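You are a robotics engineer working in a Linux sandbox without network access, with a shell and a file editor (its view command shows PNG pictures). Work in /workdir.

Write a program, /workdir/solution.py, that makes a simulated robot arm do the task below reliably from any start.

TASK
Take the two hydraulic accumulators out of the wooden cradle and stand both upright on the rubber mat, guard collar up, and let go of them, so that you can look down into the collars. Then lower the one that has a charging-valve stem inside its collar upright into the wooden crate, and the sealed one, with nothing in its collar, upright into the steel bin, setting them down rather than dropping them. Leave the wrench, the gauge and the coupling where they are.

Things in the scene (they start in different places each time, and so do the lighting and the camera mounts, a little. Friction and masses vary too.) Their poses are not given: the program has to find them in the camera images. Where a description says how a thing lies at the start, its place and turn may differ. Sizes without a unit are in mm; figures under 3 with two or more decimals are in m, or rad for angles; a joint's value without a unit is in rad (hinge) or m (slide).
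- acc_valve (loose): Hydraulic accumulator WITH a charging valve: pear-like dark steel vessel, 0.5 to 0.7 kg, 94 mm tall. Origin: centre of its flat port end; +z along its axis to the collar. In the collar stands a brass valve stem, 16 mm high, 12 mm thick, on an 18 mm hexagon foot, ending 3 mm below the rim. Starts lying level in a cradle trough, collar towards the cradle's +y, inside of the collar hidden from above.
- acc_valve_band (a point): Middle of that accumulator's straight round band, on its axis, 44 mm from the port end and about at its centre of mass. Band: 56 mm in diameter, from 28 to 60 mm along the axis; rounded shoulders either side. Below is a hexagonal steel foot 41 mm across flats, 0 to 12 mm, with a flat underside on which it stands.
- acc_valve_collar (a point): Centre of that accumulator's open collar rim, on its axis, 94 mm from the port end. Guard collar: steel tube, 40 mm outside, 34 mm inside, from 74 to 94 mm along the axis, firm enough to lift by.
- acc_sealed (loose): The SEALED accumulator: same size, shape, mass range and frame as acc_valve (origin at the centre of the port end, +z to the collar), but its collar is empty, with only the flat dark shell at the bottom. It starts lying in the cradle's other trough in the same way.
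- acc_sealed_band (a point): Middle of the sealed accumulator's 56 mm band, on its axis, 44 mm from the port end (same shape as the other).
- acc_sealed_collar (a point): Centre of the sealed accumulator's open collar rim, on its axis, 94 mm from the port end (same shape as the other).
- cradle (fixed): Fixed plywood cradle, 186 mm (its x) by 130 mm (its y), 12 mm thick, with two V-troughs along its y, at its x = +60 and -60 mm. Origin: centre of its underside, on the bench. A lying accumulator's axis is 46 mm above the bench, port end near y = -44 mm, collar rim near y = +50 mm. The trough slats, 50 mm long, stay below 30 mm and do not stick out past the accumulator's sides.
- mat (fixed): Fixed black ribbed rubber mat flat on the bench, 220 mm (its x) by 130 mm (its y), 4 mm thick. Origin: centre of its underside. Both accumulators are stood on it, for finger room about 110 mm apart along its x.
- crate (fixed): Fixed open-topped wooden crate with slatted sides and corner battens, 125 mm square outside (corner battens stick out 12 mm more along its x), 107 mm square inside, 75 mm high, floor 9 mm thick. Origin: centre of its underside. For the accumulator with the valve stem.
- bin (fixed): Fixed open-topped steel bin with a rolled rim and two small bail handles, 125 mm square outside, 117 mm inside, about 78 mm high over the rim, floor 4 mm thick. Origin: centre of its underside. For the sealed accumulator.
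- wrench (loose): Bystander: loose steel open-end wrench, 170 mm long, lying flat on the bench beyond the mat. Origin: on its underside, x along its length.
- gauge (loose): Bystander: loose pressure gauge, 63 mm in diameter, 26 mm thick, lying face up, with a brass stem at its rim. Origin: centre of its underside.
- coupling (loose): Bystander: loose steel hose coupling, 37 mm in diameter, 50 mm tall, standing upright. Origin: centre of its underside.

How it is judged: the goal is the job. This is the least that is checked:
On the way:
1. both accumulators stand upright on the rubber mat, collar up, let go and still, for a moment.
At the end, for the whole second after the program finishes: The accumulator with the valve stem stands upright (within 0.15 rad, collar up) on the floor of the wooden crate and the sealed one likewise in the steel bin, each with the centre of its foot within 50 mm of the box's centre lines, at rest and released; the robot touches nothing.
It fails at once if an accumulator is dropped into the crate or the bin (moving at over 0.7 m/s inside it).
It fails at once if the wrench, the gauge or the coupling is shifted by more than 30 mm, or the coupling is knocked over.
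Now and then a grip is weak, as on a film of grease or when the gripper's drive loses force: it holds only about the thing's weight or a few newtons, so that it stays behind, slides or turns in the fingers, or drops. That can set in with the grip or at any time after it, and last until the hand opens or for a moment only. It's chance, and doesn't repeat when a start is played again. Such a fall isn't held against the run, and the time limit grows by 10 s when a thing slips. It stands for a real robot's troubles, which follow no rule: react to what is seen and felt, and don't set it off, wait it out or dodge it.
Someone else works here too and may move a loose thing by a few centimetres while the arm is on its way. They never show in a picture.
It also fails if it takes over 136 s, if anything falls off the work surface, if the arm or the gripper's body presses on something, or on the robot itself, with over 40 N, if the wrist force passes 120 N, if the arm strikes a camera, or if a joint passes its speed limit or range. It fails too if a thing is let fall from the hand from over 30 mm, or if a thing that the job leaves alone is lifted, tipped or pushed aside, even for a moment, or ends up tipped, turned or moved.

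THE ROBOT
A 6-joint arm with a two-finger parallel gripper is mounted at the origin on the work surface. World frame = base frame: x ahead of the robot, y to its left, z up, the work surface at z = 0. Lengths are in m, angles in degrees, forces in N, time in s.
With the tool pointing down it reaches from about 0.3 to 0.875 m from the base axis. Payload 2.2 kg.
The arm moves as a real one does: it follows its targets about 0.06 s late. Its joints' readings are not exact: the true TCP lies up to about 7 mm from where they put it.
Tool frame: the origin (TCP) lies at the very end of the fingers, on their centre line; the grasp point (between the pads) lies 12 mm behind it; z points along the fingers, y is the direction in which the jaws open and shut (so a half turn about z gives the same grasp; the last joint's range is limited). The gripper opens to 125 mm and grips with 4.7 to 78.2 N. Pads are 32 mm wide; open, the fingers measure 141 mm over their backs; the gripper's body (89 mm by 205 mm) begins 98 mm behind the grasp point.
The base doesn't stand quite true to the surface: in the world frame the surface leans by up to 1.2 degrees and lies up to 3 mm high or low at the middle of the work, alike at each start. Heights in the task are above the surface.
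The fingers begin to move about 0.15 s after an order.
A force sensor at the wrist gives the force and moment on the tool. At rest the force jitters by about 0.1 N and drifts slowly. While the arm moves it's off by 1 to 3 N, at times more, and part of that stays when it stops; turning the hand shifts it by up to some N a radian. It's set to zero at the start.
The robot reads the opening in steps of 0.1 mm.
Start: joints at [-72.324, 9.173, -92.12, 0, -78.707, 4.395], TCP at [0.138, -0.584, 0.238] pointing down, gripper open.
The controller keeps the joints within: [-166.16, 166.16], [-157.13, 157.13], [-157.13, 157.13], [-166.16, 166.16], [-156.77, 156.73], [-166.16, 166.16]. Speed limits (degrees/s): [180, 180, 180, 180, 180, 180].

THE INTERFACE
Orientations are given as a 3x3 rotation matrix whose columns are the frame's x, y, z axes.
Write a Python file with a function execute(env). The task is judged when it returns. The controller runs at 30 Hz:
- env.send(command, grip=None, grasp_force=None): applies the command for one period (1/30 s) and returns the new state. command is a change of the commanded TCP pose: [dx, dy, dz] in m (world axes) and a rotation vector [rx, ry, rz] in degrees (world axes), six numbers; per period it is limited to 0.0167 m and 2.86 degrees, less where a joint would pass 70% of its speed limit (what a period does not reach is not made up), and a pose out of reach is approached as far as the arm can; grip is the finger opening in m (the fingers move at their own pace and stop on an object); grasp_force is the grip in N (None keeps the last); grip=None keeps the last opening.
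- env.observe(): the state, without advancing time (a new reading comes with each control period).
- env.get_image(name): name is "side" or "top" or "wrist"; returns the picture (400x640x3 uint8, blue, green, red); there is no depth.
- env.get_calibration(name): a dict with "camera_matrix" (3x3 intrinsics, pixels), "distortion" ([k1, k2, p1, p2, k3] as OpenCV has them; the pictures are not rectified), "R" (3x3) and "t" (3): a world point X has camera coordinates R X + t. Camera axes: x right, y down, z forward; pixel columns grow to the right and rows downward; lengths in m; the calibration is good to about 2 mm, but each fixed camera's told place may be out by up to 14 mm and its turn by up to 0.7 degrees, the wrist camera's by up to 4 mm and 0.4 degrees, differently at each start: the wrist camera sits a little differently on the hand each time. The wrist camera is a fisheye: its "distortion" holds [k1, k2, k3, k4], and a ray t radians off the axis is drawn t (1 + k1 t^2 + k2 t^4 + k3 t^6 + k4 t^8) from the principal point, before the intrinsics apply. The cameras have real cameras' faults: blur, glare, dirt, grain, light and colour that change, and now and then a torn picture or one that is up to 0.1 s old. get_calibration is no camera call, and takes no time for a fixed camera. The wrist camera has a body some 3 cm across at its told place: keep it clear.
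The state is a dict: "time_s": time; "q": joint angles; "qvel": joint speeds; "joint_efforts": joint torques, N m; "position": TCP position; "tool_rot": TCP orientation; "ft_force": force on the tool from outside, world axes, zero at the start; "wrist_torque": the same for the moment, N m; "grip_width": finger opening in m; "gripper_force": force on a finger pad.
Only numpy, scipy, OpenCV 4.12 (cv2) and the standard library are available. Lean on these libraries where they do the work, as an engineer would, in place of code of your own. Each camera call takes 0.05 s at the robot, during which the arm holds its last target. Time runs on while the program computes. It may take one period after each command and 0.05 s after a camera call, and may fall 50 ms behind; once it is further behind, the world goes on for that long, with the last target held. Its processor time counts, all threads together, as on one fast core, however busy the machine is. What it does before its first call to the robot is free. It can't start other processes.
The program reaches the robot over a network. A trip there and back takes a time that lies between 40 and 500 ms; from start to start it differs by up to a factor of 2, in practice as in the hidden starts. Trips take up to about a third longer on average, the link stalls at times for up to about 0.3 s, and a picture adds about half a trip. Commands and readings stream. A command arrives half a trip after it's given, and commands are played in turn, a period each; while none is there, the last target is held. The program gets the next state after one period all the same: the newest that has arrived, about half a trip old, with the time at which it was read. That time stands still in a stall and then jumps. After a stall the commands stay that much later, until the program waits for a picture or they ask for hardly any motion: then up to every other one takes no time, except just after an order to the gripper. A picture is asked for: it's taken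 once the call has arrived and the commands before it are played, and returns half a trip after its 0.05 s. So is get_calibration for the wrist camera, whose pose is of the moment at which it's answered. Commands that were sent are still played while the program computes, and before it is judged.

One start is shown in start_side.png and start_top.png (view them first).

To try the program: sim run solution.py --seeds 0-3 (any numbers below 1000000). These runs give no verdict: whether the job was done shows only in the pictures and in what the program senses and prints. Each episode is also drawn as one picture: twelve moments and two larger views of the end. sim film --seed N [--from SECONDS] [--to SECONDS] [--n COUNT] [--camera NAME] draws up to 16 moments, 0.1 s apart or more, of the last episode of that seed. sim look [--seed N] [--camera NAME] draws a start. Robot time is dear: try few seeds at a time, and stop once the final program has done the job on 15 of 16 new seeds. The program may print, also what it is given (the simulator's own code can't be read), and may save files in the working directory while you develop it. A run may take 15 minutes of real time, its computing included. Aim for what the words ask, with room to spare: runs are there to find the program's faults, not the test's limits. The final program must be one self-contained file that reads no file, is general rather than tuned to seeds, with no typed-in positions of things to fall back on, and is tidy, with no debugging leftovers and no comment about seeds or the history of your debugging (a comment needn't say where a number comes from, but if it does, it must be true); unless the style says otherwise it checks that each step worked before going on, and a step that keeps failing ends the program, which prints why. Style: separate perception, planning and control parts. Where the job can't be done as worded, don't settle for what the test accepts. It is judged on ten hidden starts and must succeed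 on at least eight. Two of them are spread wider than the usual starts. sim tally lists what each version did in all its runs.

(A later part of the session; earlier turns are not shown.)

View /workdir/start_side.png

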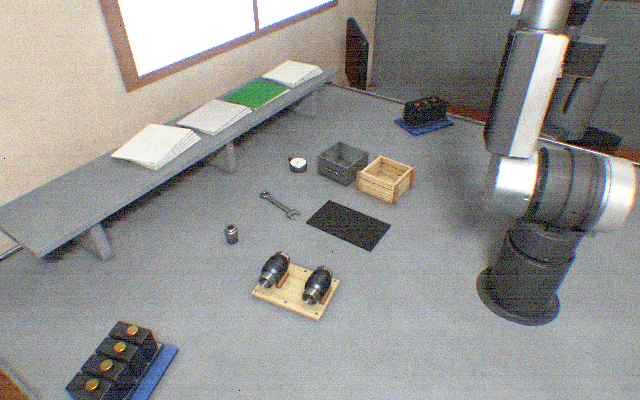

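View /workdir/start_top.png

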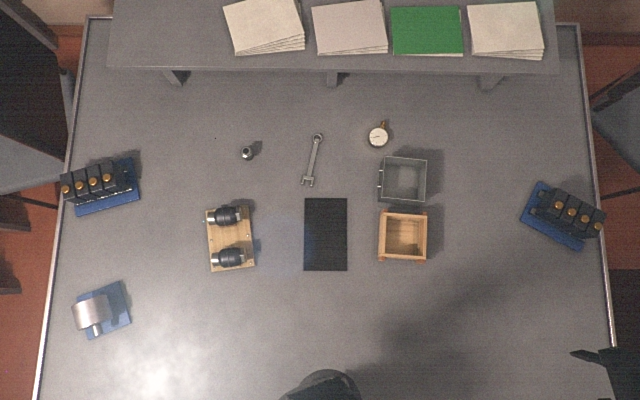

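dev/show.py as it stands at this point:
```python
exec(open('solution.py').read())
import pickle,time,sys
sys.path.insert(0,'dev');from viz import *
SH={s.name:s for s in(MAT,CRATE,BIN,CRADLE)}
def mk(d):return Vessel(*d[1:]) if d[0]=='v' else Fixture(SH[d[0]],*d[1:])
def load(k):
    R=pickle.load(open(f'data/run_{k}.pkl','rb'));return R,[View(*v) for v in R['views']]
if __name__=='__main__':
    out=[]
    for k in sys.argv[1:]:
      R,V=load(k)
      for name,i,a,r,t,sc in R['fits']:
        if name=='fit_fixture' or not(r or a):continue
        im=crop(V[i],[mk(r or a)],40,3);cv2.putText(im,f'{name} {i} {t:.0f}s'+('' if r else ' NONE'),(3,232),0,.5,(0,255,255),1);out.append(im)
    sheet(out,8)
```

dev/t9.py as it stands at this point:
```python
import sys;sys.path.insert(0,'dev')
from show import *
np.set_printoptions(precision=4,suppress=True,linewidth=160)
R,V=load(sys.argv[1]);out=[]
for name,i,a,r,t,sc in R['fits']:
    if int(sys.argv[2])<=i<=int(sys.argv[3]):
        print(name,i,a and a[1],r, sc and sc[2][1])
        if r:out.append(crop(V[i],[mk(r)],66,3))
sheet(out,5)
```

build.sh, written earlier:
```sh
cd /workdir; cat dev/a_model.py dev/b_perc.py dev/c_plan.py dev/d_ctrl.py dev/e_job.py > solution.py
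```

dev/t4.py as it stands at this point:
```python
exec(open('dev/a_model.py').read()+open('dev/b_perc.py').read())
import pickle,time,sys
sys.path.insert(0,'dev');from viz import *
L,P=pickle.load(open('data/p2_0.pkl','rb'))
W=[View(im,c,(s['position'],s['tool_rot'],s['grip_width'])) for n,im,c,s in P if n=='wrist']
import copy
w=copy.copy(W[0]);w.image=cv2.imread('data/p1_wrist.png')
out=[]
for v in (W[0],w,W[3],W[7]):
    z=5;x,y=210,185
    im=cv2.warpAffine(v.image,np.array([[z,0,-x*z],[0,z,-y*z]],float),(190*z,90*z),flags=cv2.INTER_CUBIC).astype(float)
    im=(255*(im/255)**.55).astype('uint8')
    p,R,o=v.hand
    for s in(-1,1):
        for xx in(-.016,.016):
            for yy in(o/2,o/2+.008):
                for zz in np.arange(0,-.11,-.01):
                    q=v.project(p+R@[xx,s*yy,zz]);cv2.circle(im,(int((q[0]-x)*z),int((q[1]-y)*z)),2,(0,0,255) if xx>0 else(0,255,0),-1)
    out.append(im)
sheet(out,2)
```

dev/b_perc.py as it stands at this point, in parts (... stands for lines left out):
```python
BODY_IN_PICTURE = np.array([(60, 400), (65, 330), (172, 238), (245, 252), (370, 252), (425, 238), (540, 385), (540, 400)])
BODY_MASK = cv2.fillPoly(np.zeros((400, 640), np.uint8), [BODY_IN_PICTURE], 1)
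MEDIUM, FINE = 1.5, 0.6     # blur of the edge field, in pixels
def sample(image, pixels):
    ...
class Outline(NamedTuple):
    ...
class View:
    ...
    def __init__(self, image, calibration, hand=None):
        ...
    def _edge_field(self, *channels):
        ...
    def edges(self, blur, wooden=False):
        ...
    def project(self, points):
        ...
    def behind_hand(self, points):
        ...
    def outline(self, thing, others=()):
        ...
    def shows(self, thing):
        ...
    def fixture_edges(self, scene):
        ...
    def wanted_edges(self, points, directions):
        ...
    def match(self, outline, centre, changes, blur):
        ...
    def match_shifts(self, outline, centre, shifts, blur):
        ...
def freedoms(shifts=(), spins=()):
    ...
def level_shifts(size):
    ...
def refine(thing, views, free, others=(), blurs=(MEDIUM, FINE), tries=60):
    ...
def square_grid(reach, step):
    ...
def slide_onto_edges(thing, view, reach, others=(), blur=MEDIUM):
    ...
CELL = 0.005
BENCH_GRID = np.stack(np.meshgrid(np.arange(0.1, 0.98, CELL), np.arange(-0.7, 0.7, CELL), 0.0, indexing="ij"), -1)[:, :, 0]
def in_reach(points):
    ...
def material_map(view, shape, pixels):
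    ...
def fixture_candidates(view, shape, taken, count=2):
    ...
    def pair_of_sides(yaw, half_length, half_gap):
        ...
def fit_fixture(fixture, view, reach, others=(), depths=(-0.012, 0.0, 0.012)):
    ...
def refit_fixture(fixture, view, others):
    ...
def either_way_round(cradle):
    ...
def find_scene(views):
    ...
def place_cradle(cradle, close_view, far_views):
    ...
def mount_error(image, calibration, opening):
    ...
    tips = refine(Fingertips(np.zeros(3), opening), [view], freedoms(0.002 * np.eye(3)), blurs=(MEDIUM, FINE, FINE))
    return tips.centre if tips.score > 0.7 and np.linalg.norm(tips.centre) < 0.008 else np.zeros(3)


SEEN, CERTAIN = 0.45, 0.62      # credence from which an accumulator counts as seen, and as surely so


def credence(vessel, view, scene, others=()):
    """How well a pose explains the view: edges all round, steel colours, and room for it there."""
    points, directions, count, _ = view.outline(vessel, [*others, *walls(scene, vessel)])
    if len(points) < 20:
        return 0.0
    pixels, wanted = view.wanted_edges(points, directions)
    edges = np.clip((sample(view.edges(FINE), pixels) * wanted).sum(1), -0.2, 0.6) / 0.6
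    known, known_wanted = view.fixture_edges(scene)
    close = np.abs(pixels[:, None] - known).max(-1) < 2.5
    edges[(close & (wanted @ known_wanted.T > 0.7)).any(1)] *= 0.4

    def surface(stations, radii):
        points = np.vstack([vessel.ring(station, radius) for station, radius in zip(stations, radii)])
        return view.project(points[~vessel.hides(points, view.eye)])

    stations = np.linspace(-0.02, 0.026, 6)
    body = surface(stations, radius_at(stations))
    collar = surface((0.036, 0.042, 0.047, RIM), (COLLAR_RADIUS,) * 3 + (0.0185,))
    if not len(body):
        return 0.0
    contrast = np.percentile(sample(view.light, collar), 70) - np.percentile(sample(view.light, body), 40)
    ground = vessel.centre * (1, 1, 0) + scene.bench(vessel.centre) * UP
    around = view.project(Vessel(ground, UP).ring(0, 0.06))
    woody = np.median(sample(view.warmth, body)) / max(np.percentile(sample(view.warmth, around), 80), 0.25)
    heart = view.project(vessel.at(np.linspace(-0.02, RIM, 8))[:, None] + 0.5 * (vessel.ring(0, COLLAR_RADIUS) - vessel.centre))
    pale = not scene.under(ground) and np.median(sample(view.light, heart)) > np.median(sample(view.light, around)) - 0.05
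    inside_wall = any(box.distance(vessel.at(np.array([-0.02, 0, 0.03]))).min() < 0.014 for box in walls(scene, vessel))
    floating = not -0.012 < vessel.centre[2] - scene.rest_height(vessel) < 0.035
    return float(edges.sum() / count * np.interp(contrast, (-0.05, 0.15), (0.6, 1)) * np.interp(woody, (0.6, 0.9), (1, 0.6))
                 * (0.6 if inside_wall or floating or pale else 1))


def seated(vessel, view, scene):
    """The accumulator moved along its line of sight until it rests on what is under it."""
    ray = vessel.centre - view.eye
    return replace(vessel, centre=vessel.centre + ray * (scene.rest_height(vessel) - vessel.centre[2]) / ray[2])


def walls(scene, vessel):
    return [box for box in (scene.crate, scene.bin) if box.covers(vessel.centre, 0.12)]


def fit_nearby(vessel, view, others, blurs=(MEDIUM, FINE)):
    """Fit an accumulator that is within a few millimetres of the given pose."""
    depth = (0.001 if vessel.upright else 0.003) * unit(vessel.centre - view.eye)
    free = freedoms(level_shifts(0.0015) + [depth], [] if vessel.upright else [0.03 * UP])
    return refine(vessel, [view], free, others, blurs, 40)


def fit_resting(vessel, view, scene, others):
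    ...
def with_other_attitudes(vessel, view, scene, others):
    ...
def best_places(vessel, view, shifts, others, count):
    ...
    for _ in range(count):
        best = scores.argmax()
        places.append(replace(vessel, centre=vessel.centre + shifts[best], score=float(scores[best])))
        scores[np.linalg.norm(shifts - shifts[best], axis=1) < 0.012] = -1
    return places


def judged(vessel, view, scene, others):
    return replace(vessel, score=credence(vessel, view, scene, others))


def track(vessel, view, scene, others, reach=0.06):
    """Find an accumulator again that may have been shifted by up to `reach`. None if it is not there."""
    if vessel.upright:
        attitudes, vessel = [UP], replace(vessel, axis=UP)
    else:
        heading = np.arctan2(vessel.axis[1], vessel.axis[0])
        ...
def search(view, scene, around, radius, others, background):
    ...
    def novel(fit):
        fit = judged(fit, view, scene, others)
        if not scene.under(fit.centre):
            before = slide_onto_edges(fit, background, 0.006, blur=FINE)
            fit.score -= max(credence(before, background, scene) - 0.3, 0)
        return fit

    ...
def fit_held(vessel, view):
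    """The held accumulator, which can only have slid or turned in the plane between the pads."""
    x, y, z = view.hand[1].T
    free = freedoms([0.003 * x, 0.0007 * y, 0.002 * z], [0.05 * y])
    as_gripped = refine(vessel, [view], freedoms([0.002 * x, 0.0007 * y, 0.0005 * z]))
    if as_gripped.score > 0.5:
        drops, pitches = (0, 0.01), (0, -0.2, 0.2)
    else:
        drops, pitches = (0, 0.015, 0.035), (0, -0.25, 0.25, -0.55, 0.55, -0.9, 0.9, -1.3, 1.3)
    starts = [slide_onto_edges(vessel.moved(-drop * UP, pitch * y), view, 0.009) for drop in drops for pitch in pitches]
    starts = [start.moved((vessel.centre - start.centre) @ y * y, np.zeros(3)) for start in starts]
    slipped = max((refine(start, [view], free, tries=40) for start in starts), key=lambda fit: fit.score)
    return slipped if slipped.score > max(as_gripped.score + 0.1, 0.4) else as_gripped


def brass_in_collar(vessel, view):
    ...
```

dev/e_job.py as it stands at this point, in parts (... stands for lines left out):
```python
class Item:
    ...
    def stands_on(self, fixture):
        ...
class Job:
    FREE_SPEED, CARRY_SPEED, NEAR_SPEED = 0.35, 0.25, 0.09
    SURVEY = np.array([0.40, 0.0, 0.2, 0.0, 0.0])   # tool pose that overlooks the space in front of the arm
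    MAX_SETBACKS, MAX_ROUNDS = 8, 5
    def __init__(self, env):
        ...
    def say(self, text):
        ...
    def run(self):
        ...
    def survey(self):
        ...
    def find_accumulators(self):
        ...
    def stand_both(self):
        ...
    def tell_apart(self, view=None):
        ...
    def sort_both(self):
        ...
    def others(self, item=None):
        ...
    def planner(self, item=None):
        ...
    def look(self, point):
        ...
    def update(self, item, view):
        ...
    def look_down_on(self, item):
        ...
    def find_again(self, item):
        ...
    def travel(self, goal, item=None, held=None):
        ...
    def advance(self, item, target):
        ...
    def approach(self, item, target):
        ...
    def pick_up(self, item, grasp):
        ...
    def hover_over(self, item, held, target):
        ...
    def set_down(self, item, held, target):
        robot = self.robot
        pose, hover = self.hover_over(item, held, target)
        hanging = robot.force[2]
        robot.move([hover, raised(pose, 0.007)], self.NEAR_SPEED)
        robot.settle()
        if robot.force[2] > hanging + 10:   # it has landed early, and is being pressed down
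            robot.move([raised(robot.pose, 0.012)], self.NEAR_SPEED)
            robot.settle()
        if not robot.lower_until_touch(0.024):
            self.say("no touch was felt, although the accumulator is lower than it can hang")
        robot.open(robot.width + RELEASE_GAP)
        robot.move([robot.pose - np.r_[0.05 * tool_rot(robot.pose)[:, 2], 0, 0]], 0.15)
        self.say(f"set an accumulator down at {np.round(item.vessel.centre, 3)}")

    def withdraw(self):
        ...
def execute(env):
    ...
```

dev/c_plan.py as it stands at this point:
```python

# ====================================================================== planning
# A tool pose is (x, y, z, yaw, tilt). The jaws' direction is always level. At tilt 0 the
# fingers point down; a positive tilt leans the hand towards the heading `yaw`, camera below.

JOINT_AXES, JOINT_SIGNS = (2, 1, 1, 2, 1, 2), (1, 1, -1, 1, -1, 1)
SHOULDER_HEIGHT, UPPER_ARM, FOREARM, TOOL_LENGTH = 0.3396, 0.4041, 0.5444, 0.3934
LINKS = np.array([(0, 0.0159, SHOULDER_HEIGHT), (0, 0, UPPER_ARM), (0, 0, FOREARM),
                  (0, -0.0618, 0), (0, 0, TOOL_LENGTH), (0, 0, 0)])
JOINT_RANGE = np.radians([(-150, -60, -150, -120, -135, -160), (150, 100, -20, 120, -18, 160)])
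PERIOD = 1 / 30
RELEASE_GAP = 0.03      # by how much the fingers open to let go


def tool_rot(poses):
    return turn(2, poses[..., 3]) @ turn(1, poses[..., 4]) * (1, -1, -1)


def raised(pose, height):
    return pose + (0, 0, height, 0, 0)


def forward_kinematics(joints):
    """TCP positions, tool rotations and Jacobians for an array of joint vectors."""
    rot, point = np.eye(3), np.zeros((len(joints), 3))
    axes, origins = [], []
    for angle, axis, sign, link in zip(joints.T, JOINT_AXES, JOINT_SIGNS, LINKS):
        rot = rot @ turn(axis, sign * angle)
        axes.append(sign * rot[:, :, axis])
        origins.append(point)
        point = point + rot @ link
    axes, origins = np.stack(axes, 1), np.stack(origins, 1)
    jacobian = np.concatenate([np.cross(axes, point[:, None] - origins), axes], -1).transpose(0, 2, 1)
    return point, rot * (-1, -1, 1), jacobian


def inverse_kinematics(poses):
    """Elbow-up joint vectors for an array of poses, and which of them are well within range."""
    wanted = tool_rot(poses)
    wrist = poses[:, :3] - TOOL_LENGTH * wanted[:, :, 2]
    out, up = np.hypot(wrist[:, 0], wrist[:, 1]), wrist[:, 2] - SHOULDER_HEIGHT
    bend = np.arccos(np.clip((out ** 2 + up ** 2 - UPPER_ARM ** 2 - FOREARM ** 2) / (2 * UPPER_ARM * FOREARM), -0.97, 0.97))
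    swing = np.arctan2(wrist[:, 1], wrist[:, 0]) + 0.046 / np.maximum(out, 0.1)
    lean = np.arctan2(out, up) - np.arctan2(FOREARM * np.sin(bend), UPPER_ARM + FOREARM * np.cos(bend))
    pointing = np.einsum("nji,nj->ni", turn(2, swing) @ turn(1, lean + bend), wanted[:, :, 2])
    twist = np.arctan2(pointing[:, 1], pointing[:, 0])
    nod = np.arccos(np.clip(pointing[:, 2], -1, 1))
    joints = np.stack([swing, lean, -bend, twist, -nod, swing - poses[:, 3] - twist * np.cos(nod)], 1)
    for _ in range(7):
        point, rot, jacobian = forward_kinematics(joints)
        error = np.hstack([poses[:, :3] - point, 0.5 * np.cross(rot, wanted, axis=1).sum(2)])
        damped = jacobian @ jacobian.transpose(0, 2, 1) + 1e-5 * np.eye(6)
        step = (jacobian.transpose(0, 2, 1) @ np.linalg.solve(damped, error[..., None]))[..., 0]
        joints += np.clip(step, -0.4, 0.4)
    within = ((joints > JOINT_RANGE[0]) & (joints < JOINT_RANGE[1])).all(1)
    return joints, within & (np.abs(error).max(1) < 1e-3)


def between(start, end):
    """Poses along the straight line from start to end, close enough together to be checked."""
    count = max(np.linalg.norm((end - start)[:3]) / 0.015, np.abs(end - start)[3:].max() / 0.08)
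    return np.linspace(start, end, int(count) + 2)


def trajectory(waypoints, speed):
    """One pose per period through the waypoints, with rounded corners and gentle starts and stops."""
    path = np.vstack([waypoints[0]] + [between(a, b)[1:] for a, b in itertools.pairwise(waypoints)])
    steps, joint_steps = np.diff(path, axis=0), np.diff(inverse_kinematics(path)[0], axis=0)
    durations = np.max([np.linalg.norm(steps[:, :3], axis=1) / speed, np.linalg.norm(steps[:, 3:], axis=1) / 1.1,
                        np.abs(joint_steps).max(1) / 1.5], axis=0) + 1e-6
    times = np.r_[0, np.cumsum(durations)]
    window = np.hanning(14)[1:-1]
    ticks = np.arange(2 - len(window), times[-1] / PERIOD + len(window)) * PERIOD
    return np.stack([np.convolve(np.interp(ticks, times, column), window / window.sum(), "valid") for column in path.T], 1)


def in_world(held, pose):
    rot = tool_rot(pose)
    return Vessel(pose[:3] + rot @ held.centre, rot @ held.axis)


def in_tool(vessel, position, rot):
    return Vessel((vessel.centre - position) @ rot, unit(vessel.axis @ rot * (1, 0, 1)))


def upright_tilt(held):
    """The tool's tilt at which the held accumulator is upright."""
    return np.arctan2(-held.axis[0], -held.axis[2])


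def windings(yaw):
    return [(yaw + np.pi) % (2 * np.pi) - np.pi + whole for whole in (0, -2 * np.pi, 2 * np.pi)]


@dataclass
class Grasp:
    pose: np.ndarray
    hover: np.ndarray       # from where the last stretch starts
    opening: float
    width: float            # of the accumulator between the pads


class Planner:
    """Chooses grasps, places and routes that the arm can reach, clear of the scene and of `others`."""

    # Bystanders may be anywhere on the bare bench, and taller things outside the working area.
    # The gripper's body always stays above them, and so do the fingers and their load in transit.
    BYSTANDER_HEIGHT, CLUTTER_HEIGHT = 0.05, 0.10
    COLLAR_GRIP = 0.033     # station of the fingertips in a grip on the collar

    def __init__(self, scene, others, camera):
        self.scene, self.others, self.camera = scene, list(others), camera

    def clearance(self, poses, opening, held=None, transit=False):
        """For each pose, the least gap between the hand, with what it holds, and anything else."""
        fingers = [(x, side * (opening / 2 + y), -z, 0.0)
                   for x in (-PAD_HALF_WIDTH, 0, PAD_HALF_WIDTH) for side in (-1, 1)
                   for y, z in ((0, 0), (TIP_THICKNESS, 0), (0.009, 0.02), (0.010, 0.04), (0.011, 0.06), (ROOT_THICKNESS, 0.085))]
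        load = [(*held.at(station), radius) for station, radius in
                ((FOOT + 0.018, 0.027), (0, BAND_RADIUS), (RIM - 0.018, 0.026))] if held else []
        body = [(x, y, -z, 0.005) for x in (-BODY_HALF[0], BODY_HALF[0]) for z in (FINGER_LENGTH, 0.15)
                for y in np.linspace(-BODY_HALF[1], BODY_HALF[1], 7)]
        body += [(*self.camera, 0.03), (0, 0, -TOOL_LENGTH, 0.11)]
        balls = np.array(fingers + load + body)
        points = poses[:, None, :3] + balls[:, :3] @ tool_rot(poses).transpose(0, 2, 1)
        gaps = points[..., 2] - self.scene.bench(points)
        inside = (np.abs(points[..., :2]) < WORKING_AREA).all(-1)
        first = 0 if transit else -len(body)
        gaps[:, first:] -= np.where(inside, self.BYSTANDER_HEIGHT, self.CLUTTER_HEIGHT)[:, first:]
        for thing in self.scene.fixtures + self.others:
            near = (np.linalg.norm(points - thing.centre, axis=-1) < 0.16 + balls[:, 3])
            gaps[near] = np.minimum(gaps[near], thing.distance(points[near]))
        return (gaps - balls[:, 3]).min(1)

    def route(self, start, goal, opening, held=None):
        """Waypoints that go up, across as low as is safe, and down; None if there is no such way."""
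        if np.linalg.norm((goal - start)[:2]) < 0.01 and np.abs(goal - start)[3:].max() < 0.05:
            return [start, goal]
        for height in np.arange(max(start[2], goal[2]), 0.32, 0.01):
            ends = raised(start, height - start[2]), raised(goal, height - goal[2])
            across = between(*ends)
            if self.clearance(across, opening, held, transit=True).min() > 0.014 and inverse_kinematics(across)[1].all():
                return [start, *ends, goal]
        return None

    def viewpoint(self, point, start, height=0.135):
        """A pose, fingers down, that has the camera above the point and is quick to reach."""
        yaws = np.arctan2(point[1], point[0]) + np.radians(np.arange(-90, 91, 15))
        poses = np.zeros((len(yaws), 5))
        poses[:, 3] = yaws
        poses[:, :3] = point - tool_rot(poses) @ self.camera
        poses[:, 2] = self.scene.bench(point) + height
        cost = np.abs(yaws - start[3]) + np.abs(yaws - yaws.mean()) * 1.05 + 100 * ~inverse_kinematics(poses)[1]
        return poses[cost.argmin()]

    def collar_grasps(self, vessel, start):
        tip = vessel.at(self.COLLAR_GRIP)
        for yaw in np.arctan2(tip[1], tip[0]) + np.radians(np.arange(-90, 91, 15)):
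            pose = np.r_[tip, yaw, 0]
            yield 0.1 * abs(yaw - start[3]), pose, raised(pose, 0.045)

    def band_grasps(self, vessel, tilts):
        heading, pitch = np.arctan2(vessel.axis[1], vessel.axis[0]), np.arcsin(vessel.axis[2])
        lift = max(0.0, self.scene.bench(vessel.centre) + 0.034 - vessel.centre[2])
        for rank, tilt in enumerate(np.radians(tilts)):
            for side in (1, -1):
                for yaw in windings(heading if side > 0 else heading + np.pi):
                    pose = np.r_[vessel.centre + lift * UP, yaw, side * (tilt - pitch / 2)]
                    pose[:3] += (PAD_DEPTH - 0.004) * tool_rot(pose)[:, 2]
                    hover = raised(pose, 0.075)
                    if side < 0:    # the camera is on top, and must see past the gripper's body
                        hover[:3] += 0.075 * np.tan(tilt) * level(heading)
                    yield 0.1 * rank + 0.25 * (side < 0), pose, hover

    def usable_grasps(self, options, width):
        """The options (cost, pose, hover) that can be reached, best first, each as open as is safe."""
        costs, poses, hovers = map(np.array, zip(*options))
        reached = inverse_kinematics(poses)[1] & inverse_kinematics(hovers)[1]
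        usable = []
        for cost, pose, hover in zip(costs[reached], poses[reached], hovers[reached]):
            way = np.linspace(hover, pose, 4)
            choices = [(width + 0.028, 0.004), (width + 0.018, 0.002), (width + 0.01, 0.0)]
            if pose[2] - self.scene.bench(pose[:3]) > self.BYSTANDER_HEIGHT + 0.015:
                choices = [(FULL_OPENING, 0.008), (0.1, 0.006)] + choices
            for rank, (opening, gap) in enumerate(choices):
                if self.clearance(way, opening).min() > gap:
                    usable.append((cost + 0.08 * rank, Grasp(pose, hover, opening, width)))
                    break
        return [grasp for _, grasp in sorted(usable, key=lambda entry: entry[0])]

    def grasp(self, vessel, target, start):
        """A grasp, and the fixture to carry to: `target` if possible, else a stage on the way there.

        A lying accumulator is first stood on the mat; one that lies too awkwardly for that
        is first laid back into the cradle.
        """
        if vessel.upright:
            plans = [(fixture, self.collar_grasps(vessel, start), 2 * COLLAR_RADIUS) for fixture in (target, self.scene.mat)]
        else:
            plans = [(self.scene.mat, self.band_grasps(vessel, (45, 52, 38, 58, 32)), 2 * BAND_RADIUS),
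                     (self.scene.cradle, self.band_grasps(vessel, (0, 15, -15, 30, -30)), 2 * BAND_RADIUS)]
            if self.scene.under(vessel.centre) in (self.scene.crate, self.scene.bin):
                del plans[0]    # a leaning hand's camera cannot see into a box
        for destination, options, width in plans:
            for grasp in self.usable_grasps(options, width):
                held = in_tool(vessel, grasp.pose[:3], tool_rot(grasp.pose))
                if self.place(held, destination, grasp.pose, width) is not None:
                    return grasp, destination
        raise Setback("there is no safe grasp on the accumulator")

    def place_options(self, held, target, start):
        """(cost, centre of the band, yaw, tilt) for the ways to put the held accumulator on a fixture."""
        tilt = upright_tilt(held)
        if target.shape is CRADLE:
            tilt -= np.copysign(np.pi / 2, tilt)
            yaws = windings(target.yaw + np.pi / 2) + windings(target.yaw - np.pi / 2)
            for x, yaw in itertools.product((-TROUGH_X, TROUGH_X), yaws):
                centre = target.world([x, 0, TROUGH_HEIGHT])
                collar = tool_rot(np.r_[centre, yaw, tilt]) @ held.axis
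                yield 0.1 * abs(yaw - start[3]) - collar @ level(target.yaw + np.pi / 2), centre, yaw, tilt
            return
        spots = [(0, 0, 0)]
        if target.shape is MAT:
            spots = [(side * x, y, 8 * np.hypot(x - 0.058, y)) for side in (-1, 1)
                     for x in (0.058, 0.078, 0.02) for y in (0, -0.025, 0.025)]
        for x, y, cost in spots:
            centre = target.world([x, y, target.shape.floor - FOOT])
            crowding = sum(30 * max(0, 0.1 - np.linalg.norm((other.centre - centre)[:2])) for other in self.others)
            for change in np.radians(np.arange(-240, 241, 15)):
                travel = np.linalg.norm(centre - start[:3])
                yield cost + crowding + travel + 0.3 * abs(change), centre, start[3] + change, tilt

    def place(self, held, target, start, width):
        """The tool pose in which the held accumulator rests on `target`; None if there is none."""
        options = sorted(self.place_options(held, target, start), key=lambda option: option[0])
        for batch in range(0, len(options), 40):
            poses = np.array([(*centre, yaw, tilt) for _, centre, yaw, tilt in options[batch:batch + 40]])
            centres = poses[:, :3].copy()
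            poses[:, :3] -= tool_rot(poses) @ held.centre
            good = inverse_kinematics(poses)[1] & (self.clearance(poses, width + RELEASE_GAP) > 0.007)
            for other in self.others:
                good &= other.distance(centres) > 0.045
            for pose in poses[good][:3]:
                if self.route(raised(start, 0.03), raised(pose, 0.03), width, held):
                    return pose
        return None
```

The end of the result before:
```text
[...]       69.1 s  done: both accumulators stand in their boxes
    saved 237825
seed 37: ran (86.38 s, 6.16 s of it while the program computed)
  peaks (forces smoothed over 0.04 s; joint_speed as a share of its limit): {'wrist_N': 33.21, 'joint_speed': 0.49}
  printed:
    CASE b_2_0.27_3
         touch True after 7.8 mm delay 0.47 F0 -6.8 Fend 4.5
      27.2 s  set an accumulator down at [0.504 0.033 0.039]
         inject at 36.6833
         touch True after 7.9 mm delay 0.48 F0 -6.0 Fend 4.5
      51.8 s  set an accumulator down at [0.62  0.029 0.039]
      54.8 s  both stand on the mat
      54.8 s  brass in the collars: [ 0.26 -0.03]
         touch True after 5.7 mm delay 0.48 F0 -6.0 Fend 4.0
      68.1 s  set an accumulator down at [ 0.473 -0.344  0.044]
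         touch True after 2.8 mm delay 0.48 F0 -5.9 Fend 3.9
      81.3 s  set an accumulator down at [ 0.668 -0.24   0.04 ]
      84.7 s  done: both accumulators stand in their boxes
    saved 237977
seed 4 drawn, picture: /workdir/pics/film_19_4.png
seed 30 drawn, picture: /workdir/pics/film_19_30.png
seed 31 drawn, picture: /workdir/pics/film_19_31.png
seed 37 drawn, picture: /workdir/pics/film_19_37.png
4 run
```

```bash
cd /workdir; python3 dev/show.py 238063 237977; cp m.png m2.png; python3 dev/t9.py 237977 10 14; sim film --seed 37 --from 36.5 --to 50 --n 12
```

View /workdir/m2.png

```text
fit_held 10 [0.6201 0.0285 0.0644] ('v', array([0.6195, 0.0252, 0.061 ]), array([ 0., -0.,  1.]), 0.5220108032226562) None
track 10 [0.5042 0.0327 0.0394] ('v', array([0.5032, 0.0322, 0.0377]), array([0., 0., 1.]), 0.6999093884619597) [ 0.4826  0.2716 -0.0055]
fit_held 11 [0.6201 0.0285 0.0644] ('v', array([0.6157, 0.0371, 0.0547]), array([ 0.0422, -0.1953,  0.9798]), 0.6329876252974587) None
track 11 [0.5032 0.0322 0.0377] ('v', array([0.5028, 0.033 , 0.0365]), array([0., 0., 1.]), 0.7095015282724418) [ 0.4826  0.2716 -0.0055]
fit_held 12 [0.6201 0.0285 0.0644] ('v', array([0.6177, 0.0287, 0.0647]), array([ 0., -0.,  1.]), 0.8277884296987249) None
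track 12 [0.5028 0.033  0.0365] ('v', array([0.5054, 0.0306, 0.0387]), array([0., 0., 1.]), 0.7951767399625959) [ 0.4826  0.2716 -0.0055]
fit_fixture 13 [ 0.5621  0.0306 -0.0086] ('mat', array([ 0.5628,  0.0291, -0.0076]), np.float64(-0.03765255833469994), 1.1729981609594042) None
track 13 [0.5054 0.0306 0.0387] ('v', array([0.5044, 0.0298, 0.0408]), array([0., 0., 1.]), 0.8290120606781334) [ 0.4826  0.2716 -0.0055]
track 13 [0.6201 0.0285 0.0394] ('v', array([0.6186, 0.0184, 0.04  ]), array([0., 0., 1.]), 0.8895625478213596) [ 0.4826  0.2716 -0.0055]
fit_fixture 14 [ 0.5628  0.0291 -0.0076] ('mat', array([ 0.5612,  0.0296, -0.007 ]), np.float64(-0.037802912760409715), 1.0924535478864397) None
track 14 [0.5044 0.0298 0.0408] ('v', array([0.5039, 0.0298, 0.0397]), array([0., 0., 1.]), 0.7842520462839226) [ 0.4826  0.2716 -0.0055]
picture: /workdir/pics/part_2_37.png
```

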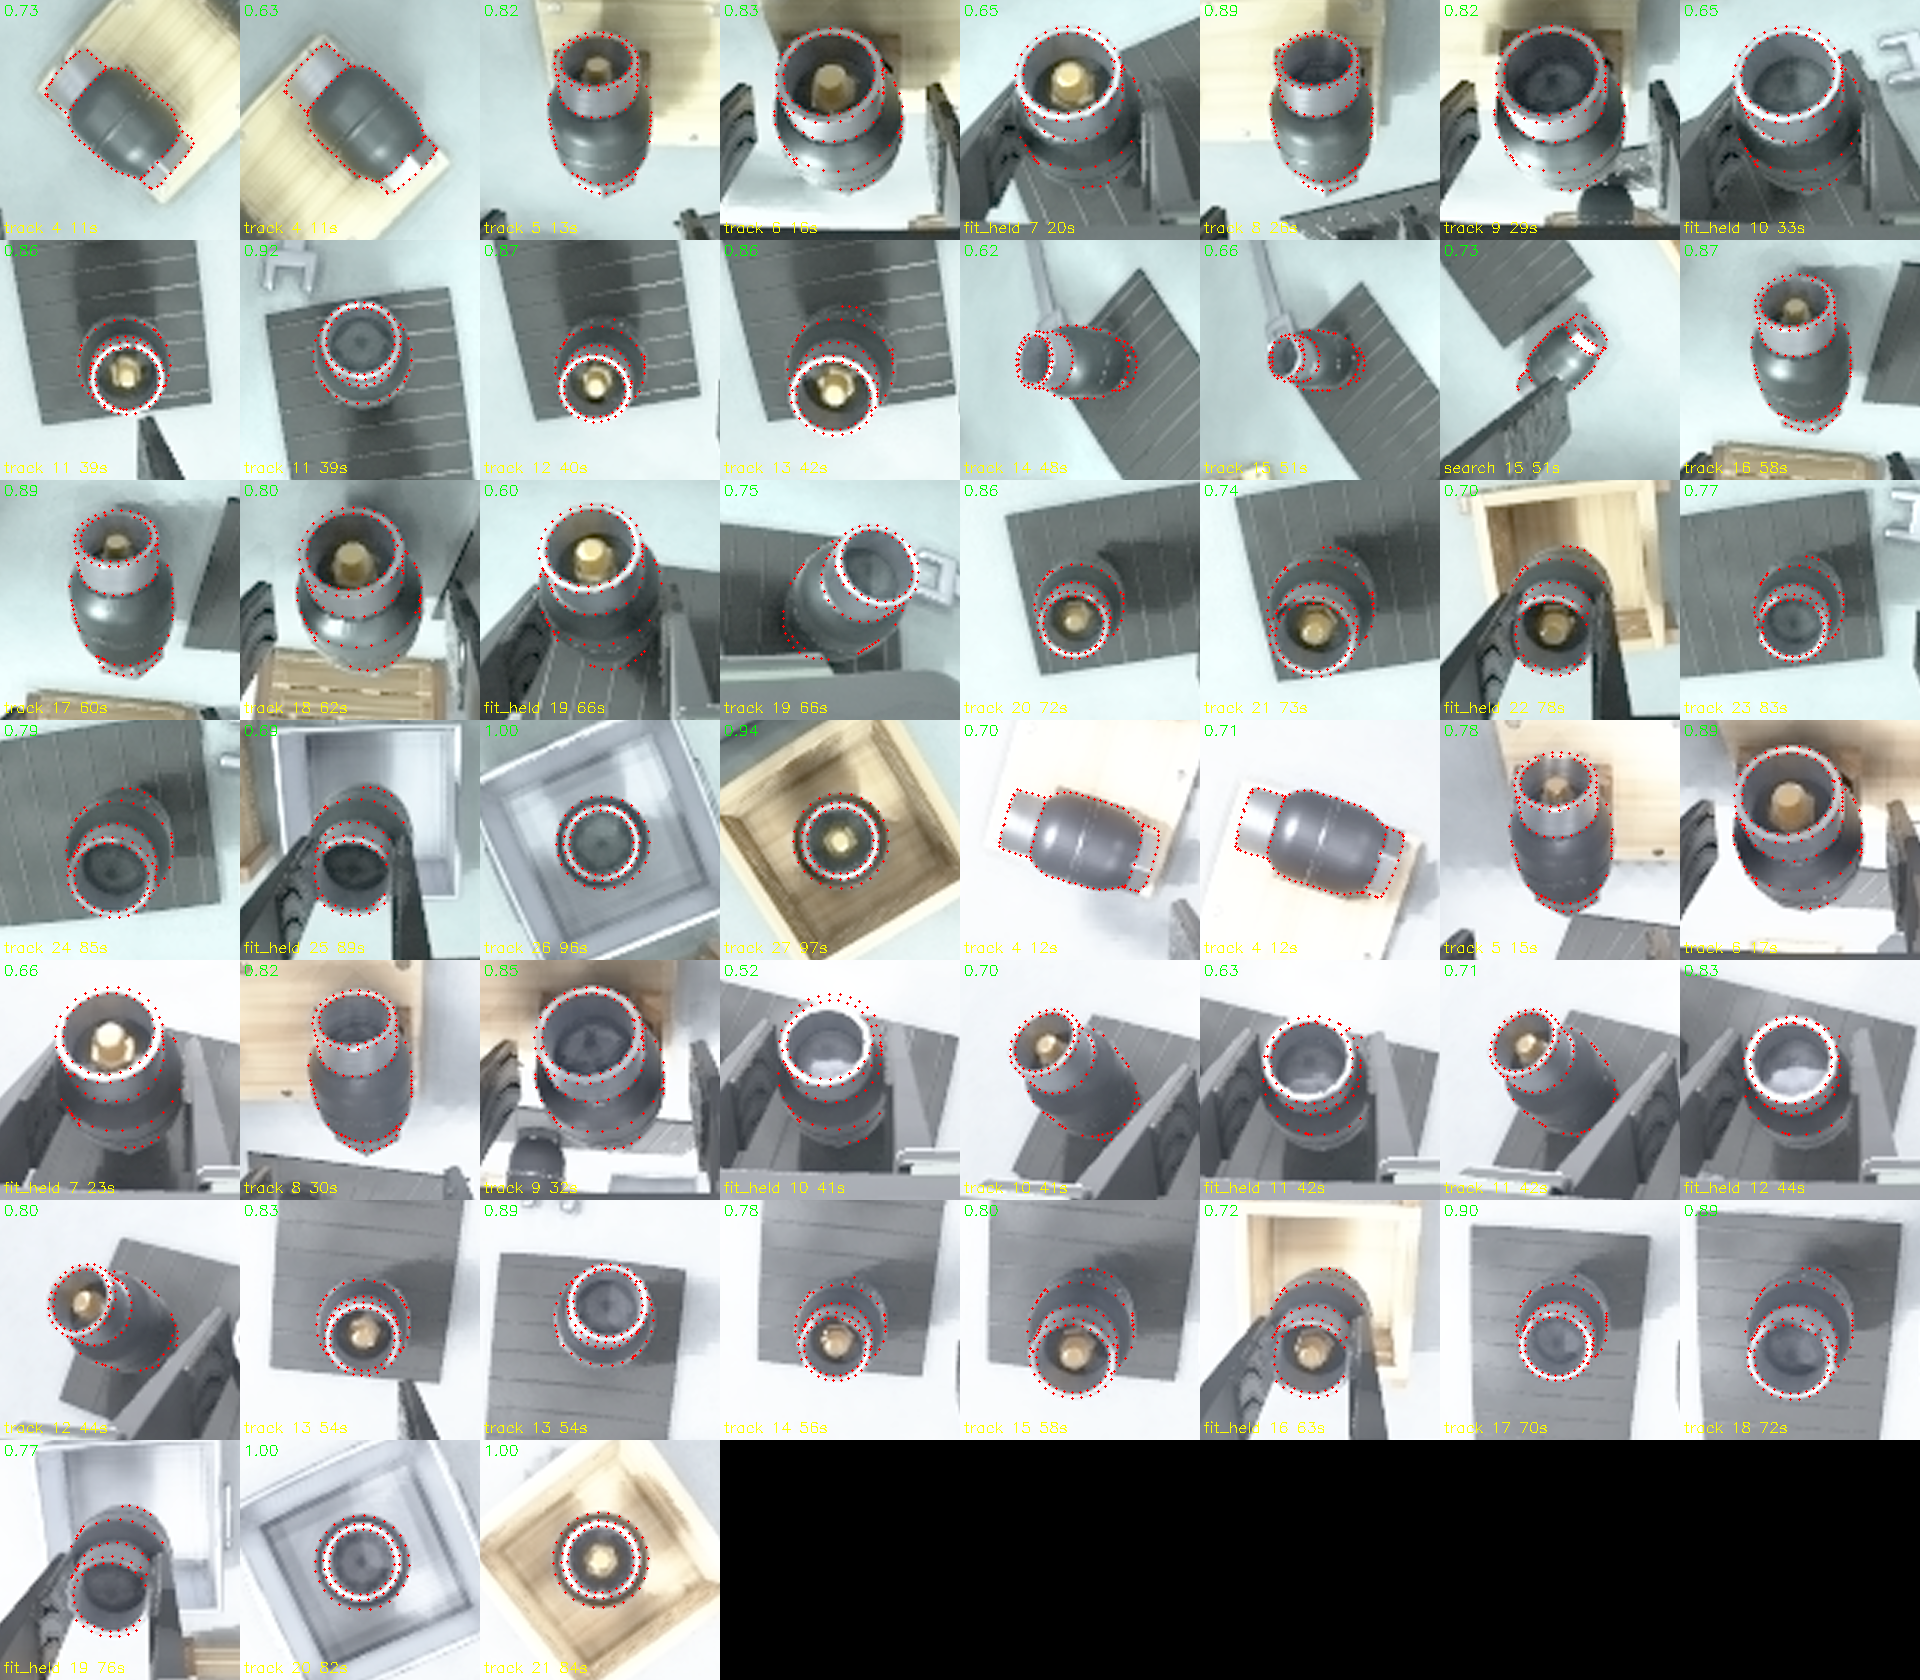

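```bash
cd /workdir; python3 - <<'E'
def sub(s,a,b):
    assert s.count(a)==1,(a,s.count(a));return s.replace(a,b)
s=open('dev/b_perc.py').read()
s=sub(s,"if as_gripped.score > 0.5:","if as_gripped.score > 0.6:")
s=sub(s,"(0, 0.015, 0.035), (0,","(0, 0.012, 0.025, 0.04), (0,")
a=s.index("def credence");b=s.index("def seated")
s=s[:a]+'''def walls(scene, vessel):
    return [box for box in (scene.crate, scene.bin) if box.covers(vessel.centre, 0.12)]


def edge_support(vessel, view, scene, others):
    """The share of the outline that lies on edges. Those of the fixed things count for little."""
    points, directions, count, _ = view.outline(vessel, [*others, *walls(scene, vessel)])
    if len(points) < 20:
        return 0.0
    pixels, wanted = view.wanted_edges(points, directions)
    support = np.clip((sample(view.edges(FINE), pixels) * wanted).sum(1), -0.2, 0.6) / 0.6
    known, known_wanted = view.fixture_edges(scene)
    explained = (np.abs(pixels[:, None] - known).max(-1) < 2.5) & (wanted @ known_wanted.T > 0.7)
    return np.where(explained.any(1), 0.4 * support, support).sum() / count


def colour_support(vessel, view, scene):
    """1 for a dark grey body under a lighter collar, less for each thing that is not so."""
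    def visible(stations, radii):
        points = np.vstack([vessel.ring(station, radius) for station, radius in zip(stations, radii)])
        return view.project(points[~vessel.hides(points, view.eye)])

    stations = np.linspace(-0.02, 0.026, 6)
    body = visible(stations, radius_at(stations))
    collar = visible((0.036, 0.042, 0.047, RIM), (COLLAR_RADIUS, COLLAR_RADIUS, COLLAR_RADIUS, 0.0185))
    if not len(body) or not len(collar):
        return 0.8
    ground = np.r_[vessel.centre[:2], scene.bench(vessel.centre)]
    around = view.project(Vessel(ground, UP).ring(0, 0.06))
    core = view.project(np.vstack([vessel.ring(station, 0.01) for station in np.linspace(-0.02, RIM, 8)]))

    contrast = np.percentile(sample(view.light, collar), 70) - np.percentile(sample(view.light, body), 40)
    woody = np.median(sample(view.warmth, body)) / max(np.percentile(sample(view.warmth, around), 80), 0.25)
    pale = not scene.under(ground) and np.median(sample(view.light, core)) > np.median(sample(view.light, around)) - 0.05
    return np.interp(contrast, (-0.05, 0.15), (0.6, 1)) * np.interp(woody, (0.6, 0.9), (1, 0.6)) * (0.6 if pale else 1)


def judged(vessel, view, scene, others=()):
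    """The pose with its credence, from 0 to 1, as score: edges all round, the right colours, room for it."""
    spine = vessel.at(np.array([-0.02, 0, 0.03]))
    possible = (all(box.distance(spine).min() > 0.014 for box in walls(scene, vessel))
                and -0.012 < vessel.centre[2] - scene.rest_height(vessel) < 0.035)
    credence = edge_support(vessel, view, scene, others) * colour_support(vessel, view, scene)
    return replace(vessel, score=float(credence if possible else 0.6 * credence))


'''+s[b:]
s=sub(s,'''def walls(scene, vessel):
    return [box for box in (scene.crate, scene.bin) if box.covers(vessel.centre, 0.12)]


def fit_nearby''','def fit_nearby')
s=sub(s,'''def judged(vessel, view, scene, others):
    return replace(vessel, score=credence(vessel, view, scene, others))


''','')
s=sub(s,"credence(before, background, scene)","judged(before, background, scene).score")
open('dev/b_perc.py','w').write(s)
s=open('dev/e_job.py').read()
s=sub(s,"raised(pose, 0.007)","raised(pose, 0.009)").replace("lower_until_touch(0.024)","lower_until_touch(0.026)")
open('dev/e_job.py','w').write(s)
E
sh dev/build.sh
cat > dev/t13.py <<'E'
import sys;sys.path.insert(0,'dev')
from show import *
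from multiprocessing import Pool
from collections import Counter
np.set_printoptions(precision=2,suppress=True,linewidth=160)
cam=np.array([.085,.026,-.204])
def one(seed):
    r=np.random.default_rng(seed);U=r.uniform
    while True:
        F=[Fixture(MAT,np.array([U(.42,.67),U(-.09,.09),-.005]),U(-.3,.3)),Fixture(CRATE,np.array([U(.35,.73),U(-.39,-.14),-.003]),U(-.3,.3)),
           Fixture(CRADLE,np.array([U(.41,.63),U(.18,.42),-.01]),U(-.7,.7)),Fixture(BIN,np.array([U(.35,.73),U(-.39,-.14),-.003]),U(-.3,.3))]
        if not any(a.covers(b.world(np.array(rectangle(*b.shape.half,0)).reshape(-1,2,3).transpose(1,0,2).reshape(-1,3)),.015).any() or a.covers(b.centre,.07) for a in F for b in F if a is not b):break
    S=Scene(*F);A=LoadedCradle(CRADLE,F[2].centre,F[2].yaw).load;pose=np.array([.4,0,.2,0,0]);log=[];T=0;worst=0
    def go(goal,oth,op,held=None):
        nonlocal pose,T,worst
        w=Planner(S,oth,cam).route(pose,goal,op,held)
        if w is None:raise Setback('route')
        tr=trajectory(w,.25 if held else .35);T+=len(tr)/30;j,ok=inverse_kinematics(tr)
        if not ok.all():log.append('ik')
        worst=max(worst,np.abs(np.diff(j,axis=0)).max()*30/np.pi)
        if held and Planner(S,oth,cam).clearance(tr,op,held).min()<.004:log.append('tight')
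        pose=goal
    try:
        go(Planner(S,A,cam).viewpoint(F[2].centre,pose),A,.125)
        for n,(k,t) in enumerate(((0,S.mat),(1,S.mat),(0,S.crate),(1,S.bin))):
            if n==2:go(Planner(S,A,cam).viewpoint(F[0].centre,pose,.125),A,.086)
            P=Planner(S,[A[1-k]],cam);g,d=P.grasp(A[k],t,pose);go(g.hover,A,g.opening);h=in_tool(A[k],g.pose[:3],tool_rot(g.pose));pose=raised(g.pose,.03)
            if d is not t:raise Setback('dest')
            if n<2 and abs(g.pose[4]-np.pi/4)>.01:log.append('tilt%d'%np.degrees(g.pose[4]))
            p=P.place(h,d,pose,g.width)
            if p is None:raise Setback('place')
            if abs(p[3]-pose[3])>.6:log.append('yaw')
            go(raised(p,.025+d.shape.top-d.shape.floor),[A[1-k]],g.width,h);A[k]=in_world(h,p);pose=p-np.r_[.05*tool_rot(p)[:,2],0,0]
        for a in A:go(Planner(S,A,cam).viewpoint(a.centre,pose),A,.07)
    except Setback as e:print(seed,e,n,[(f.centre[:2],round(f.yaw,2)) for f in F]);log.append('FAIL')
    return log,T,worst
if __name__=='__main__':
    r=Pool(4).map(one,range(400));print(Counter(x for l,*_ in r for x in set(l)),max(x[1] for x in r),np.mean([x[1] for x in r]),max(x[2] for x in r))
    R,V=load('232161');sc=[f for f in R['fits'] if f[0]=='search'][0][5];S=Scene(*map(mk,sc))
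    for i in(15,17,19):
        v=search(V[i],S,S.crate.centre,.16,[],V[3]);print(S.crate.local(v.centre)*1e3,v.axis,v.score)
        try:print(Planner(S,[],cam).grasp(v,S.crate,np.array([.4,0,.2,0,0]))[0])
        except Setback as e:print(e)
E
OMP_NUM_THREADS=1 python3 dev/t13.py
```

```text
81 route 2 [(array([ 0.65, -0.08]), 0.29), (array([ 0.36, -0.16]), -0.17), (array([0.58, 0.21]), 0.59), (array([ 0.46, -0.32]), -0.1)]
82 route 2 [(array([0.67, 0.06]), -0.17), (array([ 0.72, -0.29]), 0.26), (array([0.46, 0.25]), 0.63), (array([ 0.41, -0.26]), -0.08)]
329 dest 1 [(array([ 0.48, -0.04]), -0.19), (array([ 0.73, -0.27]), 0.13), (array([0.61, 0.4 ]), -0.35), (array([ 0.39, -0.3 ]), 0.01)]
334 route 0 [(array([ 0.53, -0.02]), -0.27), (array([ 0.47, -0.31]), -0.09), (array([0.54, 0.42]), -0.61), (array([ 0.69, -0.23]), 0.09)]
337 route 1 [(array([ 0.43, -0.04]), 0.17), (array([ 0.7 , -0.23]), 0.09), (array([0.6 , 0.39]), -0.58), (array([ 0.41, -0.35]), 0.27)]
338 dest 1 [(array([0.65, 0.02]), 0.05), (array([ 0.66, -0.22]), -0.02), (array([0.63, 0.41]), -0.32), (array([ 0.5 , -0.17]), -0.03)]
13 route 1 [(array([0.43, 0.04]), -0.14), (array([ 0.37, -0.35]), 0.15), (array([0.61, 0.37]), -0.3), (array([ 0.54, -0.36]), -0.05)]
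101 route 2 [(array([ 0.66, -0.03]), 0.17), (array([ 0.57, -0.32]), 0.25), (array([0.6 , 0.27]), 0.66), (array([ 0.44, -0.19]), 0.11)]
159 dest 1 [(array([0.62, 0.01]), -0.08), (array([ 0.46, -0.14]), -0.07), (array([0.63, 0.4 ]), -0.47), (array([ 0.48, -0.36]), -0.25)]
168 dest 1 [(array([ 0.43, -0.06]), -0.17), (array([ 0.38, -0.38]), 0.27), (array([0.63, 0.4 ]), -0.64), (array([ 0.66, -0.15]), -0.21)]
374 dest 1 [(array([0.45, 0.01]), -0.14), (array([ 0.71, -0.25]), 0.22), (array([0.6 , 0.41]), -0.58), (array([ 0.47, -0.33]), 0.17)]
281 route 1 [(array([0.57, 0.01]), 0.21), (array([ 0.67, -0.24]), 0.06), (array([0.51, 0.41]), -0.67), (array([ 0.4, -0.3]), 0.05)]
393 route 1 [(array([ 0.43, -0.02]), -0.09), (array([ 0.72, -0.24]), -0.07), (array([0.61, 0.34]), -0.49), (array([ 0.39, -0.35]), 0.02)]
Counter({'tilt38': 39, 'FAIL': 13, 'tilt32': 9, 'yaw': 6, 'ik': 1}) 22.9 19.835333333333335 0.48816784280861086
[20.45  5.62 49.54] [ 0.12 -0.99  0.  ] 0.529709143387644
there is no safe grasp on the accumulator
[18.97  4.92 49.43] [ 0.11 -0.99  0.  ] 0.5650730962338655
there is no safe grasp on the accumulator
[13.53  4.98 53.34] [0. 0. 1.] 0.5500350225539434
Grasp(pose=array([ 0.47, -0.24,  0.06,  0.06,  0.  ]), hover=array([ 0.47, -0.24,  0.11,  0.06,  0.  ]), opening=0.125, width=0.04)
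```

```bash
cd /workdir; python3 - <<'E'
def sub(s,a,b):
    assert s.count(a)==1,(a,s.count(a));return s.replace(a,b)
s=open('dev/c_plan.py').read()
a=s.index("        for height in np.arange(max(start[2]");b=s.index("    def viewpoint")
s=s[:a]+'''        middle = (start + goal) / 2
        nearer = middle * (0.9, 0.9, 1, 1, 0)
        detours = [[], [nearer], [np.r_[goal[:3], start[3], 0]], [np.r_[start[:3], goal[3], 0]]]
        for detour in detours:
            for height in np.arange(max(start[2], goal[2]), 0.3, 0.01):
                corners = [raised(pose, height - pose[2]) for pose in (start, *detour, goal)]
                across = np.vstack([between(a, b) for a, b in itertools.pairwise(corners)])
                if self.clearance(across, opening, held, transit=True).min() > 0.014:
                    if inverse_kinematics(across)[1].all():
                        return [start, *corners, goal]
                    break
        return None

'''+s[b:]
s=sub(s,"(150, 100, -20, 120, -18, 160)","(150, 100, -14, 120, -14, 160)")
s=sub(s,"-0.97, 0.97","-0.97, 0.96")
s=sub(s,"(45, 52, 38, 58, 32)","(45, 52, 38, 58, 32, 27)")
open('dev/c_plan.py','w').write(s)
E
sh dev/build.sh; OMP_NUM_THREADS=1 python3 dev/t13.py | head -14
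cat > dev/t14.py <<'E'
import sys;sys.path.insert(0,'dev')
from show import *
np.set_printoptions(precision=2,suppress=True,linewidth=160)
R,V=load('232161');sc=[f for f in R['fits'] if f[0]=='search'][0][5];S=Scene(*map(mk,sc));out=[]
for i in(15,17,19):
    S.crate=refit_fixture(S.crate,V[i],[])
    v=search(V[i],S,S.crate.centre,.16,[],V[3]);out.append(crop(V[i],[v],40,5,[S.crate]))
    w=fit_resting(Vessel(S.crate.world([.02,0,.037]),level(S.crate.yaw-np.pi/2)),V[i],S,[]);w=judged(w,V[i],S);out.append(crop(V[i],[w],40,5,[S.crate]))
    for x in(v,w):print(S.crate.local(x.centre)*1e3,x.axis,x.score,edge_support(x,V[i],S,[]),colour_support(x,V[i],S))
sheet(out,4)
E
python3 dev/t14.py
```

View /workdir/m.png

```text
101 route 2 [(array([ 0.66, -0.03]), 0.17), (array([ 0.57, -0.32]), 0.25), (array([0.6 , 0.27]), 0.66), (array([ 0.44, -0.19]), 0.11)]
205 route 1 [(array([0.53, 0.06]), 0.24), (array([ 0.71, -0.28]), -0.15), (array([0.55, 0.39]), -0.45), (array([ 0.49, -0.27]), -0.12)]
272 route 0 [(array([0.51, 0.07]), 0.12), (array([ 0.73, -0.38]), 0.23), (array([0.63, 0.36]), -0.48), (array([ 0.38, -0.26]), 0.0)]
325 route 2 [(array([ 0.44, -0.05]), 0.07), (array([ 0.52, -0.21]), 0.11), (array([0.54, 0.4 ]), -0.52), (array([ 0.62, -0.36]), -0.29)]
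338 dest 1 [(array([0.65, 0.02]), 0.05), (array([ 0.66, -0.22]), -0.02), (array([0.63, 0.41]), -0.32), (array([ 0.5 , -0.17]), -0.03)]
159 dest 1 [(array([0.62, 0.01]), -0.08), (array([ 0.46, -0.14]), -0.07), (array([0.63, 0.4 ]), -0.47), (array([ 0.48, -0.36]), -0.25)]
168 dest 1 [(array([ 0.43, -0.06]), -0.17), (array([ 0.38, -0.38]), 0.27), (array([0.63, 0.4 ]), -0.64), (array([ 0.66, -0.15]), -0.21)]
374 dest 1 [(array([0.45, 0.01]), -0.14), (array([ 0.71, -0.25]), 0.22), (array([0.6 , 0.41]), -0.58), (array([ 0.47, -0.33]), 0.17)]
Counter({'tilt38': 38, 'FAIL': 8, 'tilt32': 7, 'yaw': 6, 'ik': 1}) 22.9 20.01725 0.48816784280861086
[20.45  5.62 49.54] [ 0.12 -0.99  0.  ] 0.529709143387644
there is no safe grasp on the accumulator
[18.97  4.92 49.43] [ 0.11 -0.99  0.  ] 0.5650730962338655
there is no safe grasp on the accumulator
[13.53  4.98 53.34] [0. 0. 1.] 0.5500350225539434
[20.46  5.63 50.05] [ 0.12 -0.99  0.  ] 0.5185104842038498 0.5185104842038498 1.0
[20.52  5.4  48.79] [ 0.13 -0.99  0.  ] 0.531416654586792 0.531416654586792 1.0
[18.17  4.61 53.32] [0. 0. 1.] 0.5516321999686105 0.5516321999686105 1.0
[23.62  5.27 48.93] [ 0.11 -0.99  0.  ] 0.5396032228574648 0.5396032228574648 1.0
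[16.38  5.51 53.17] [0. 0. 1.] 0.5437770571027484 0.5437770571027484 1.0
[22.28  5.8  47.7 ] [ 0.09 -1.    0.  ] 0.5395672010338824 0.5395672010338824 1.0
```

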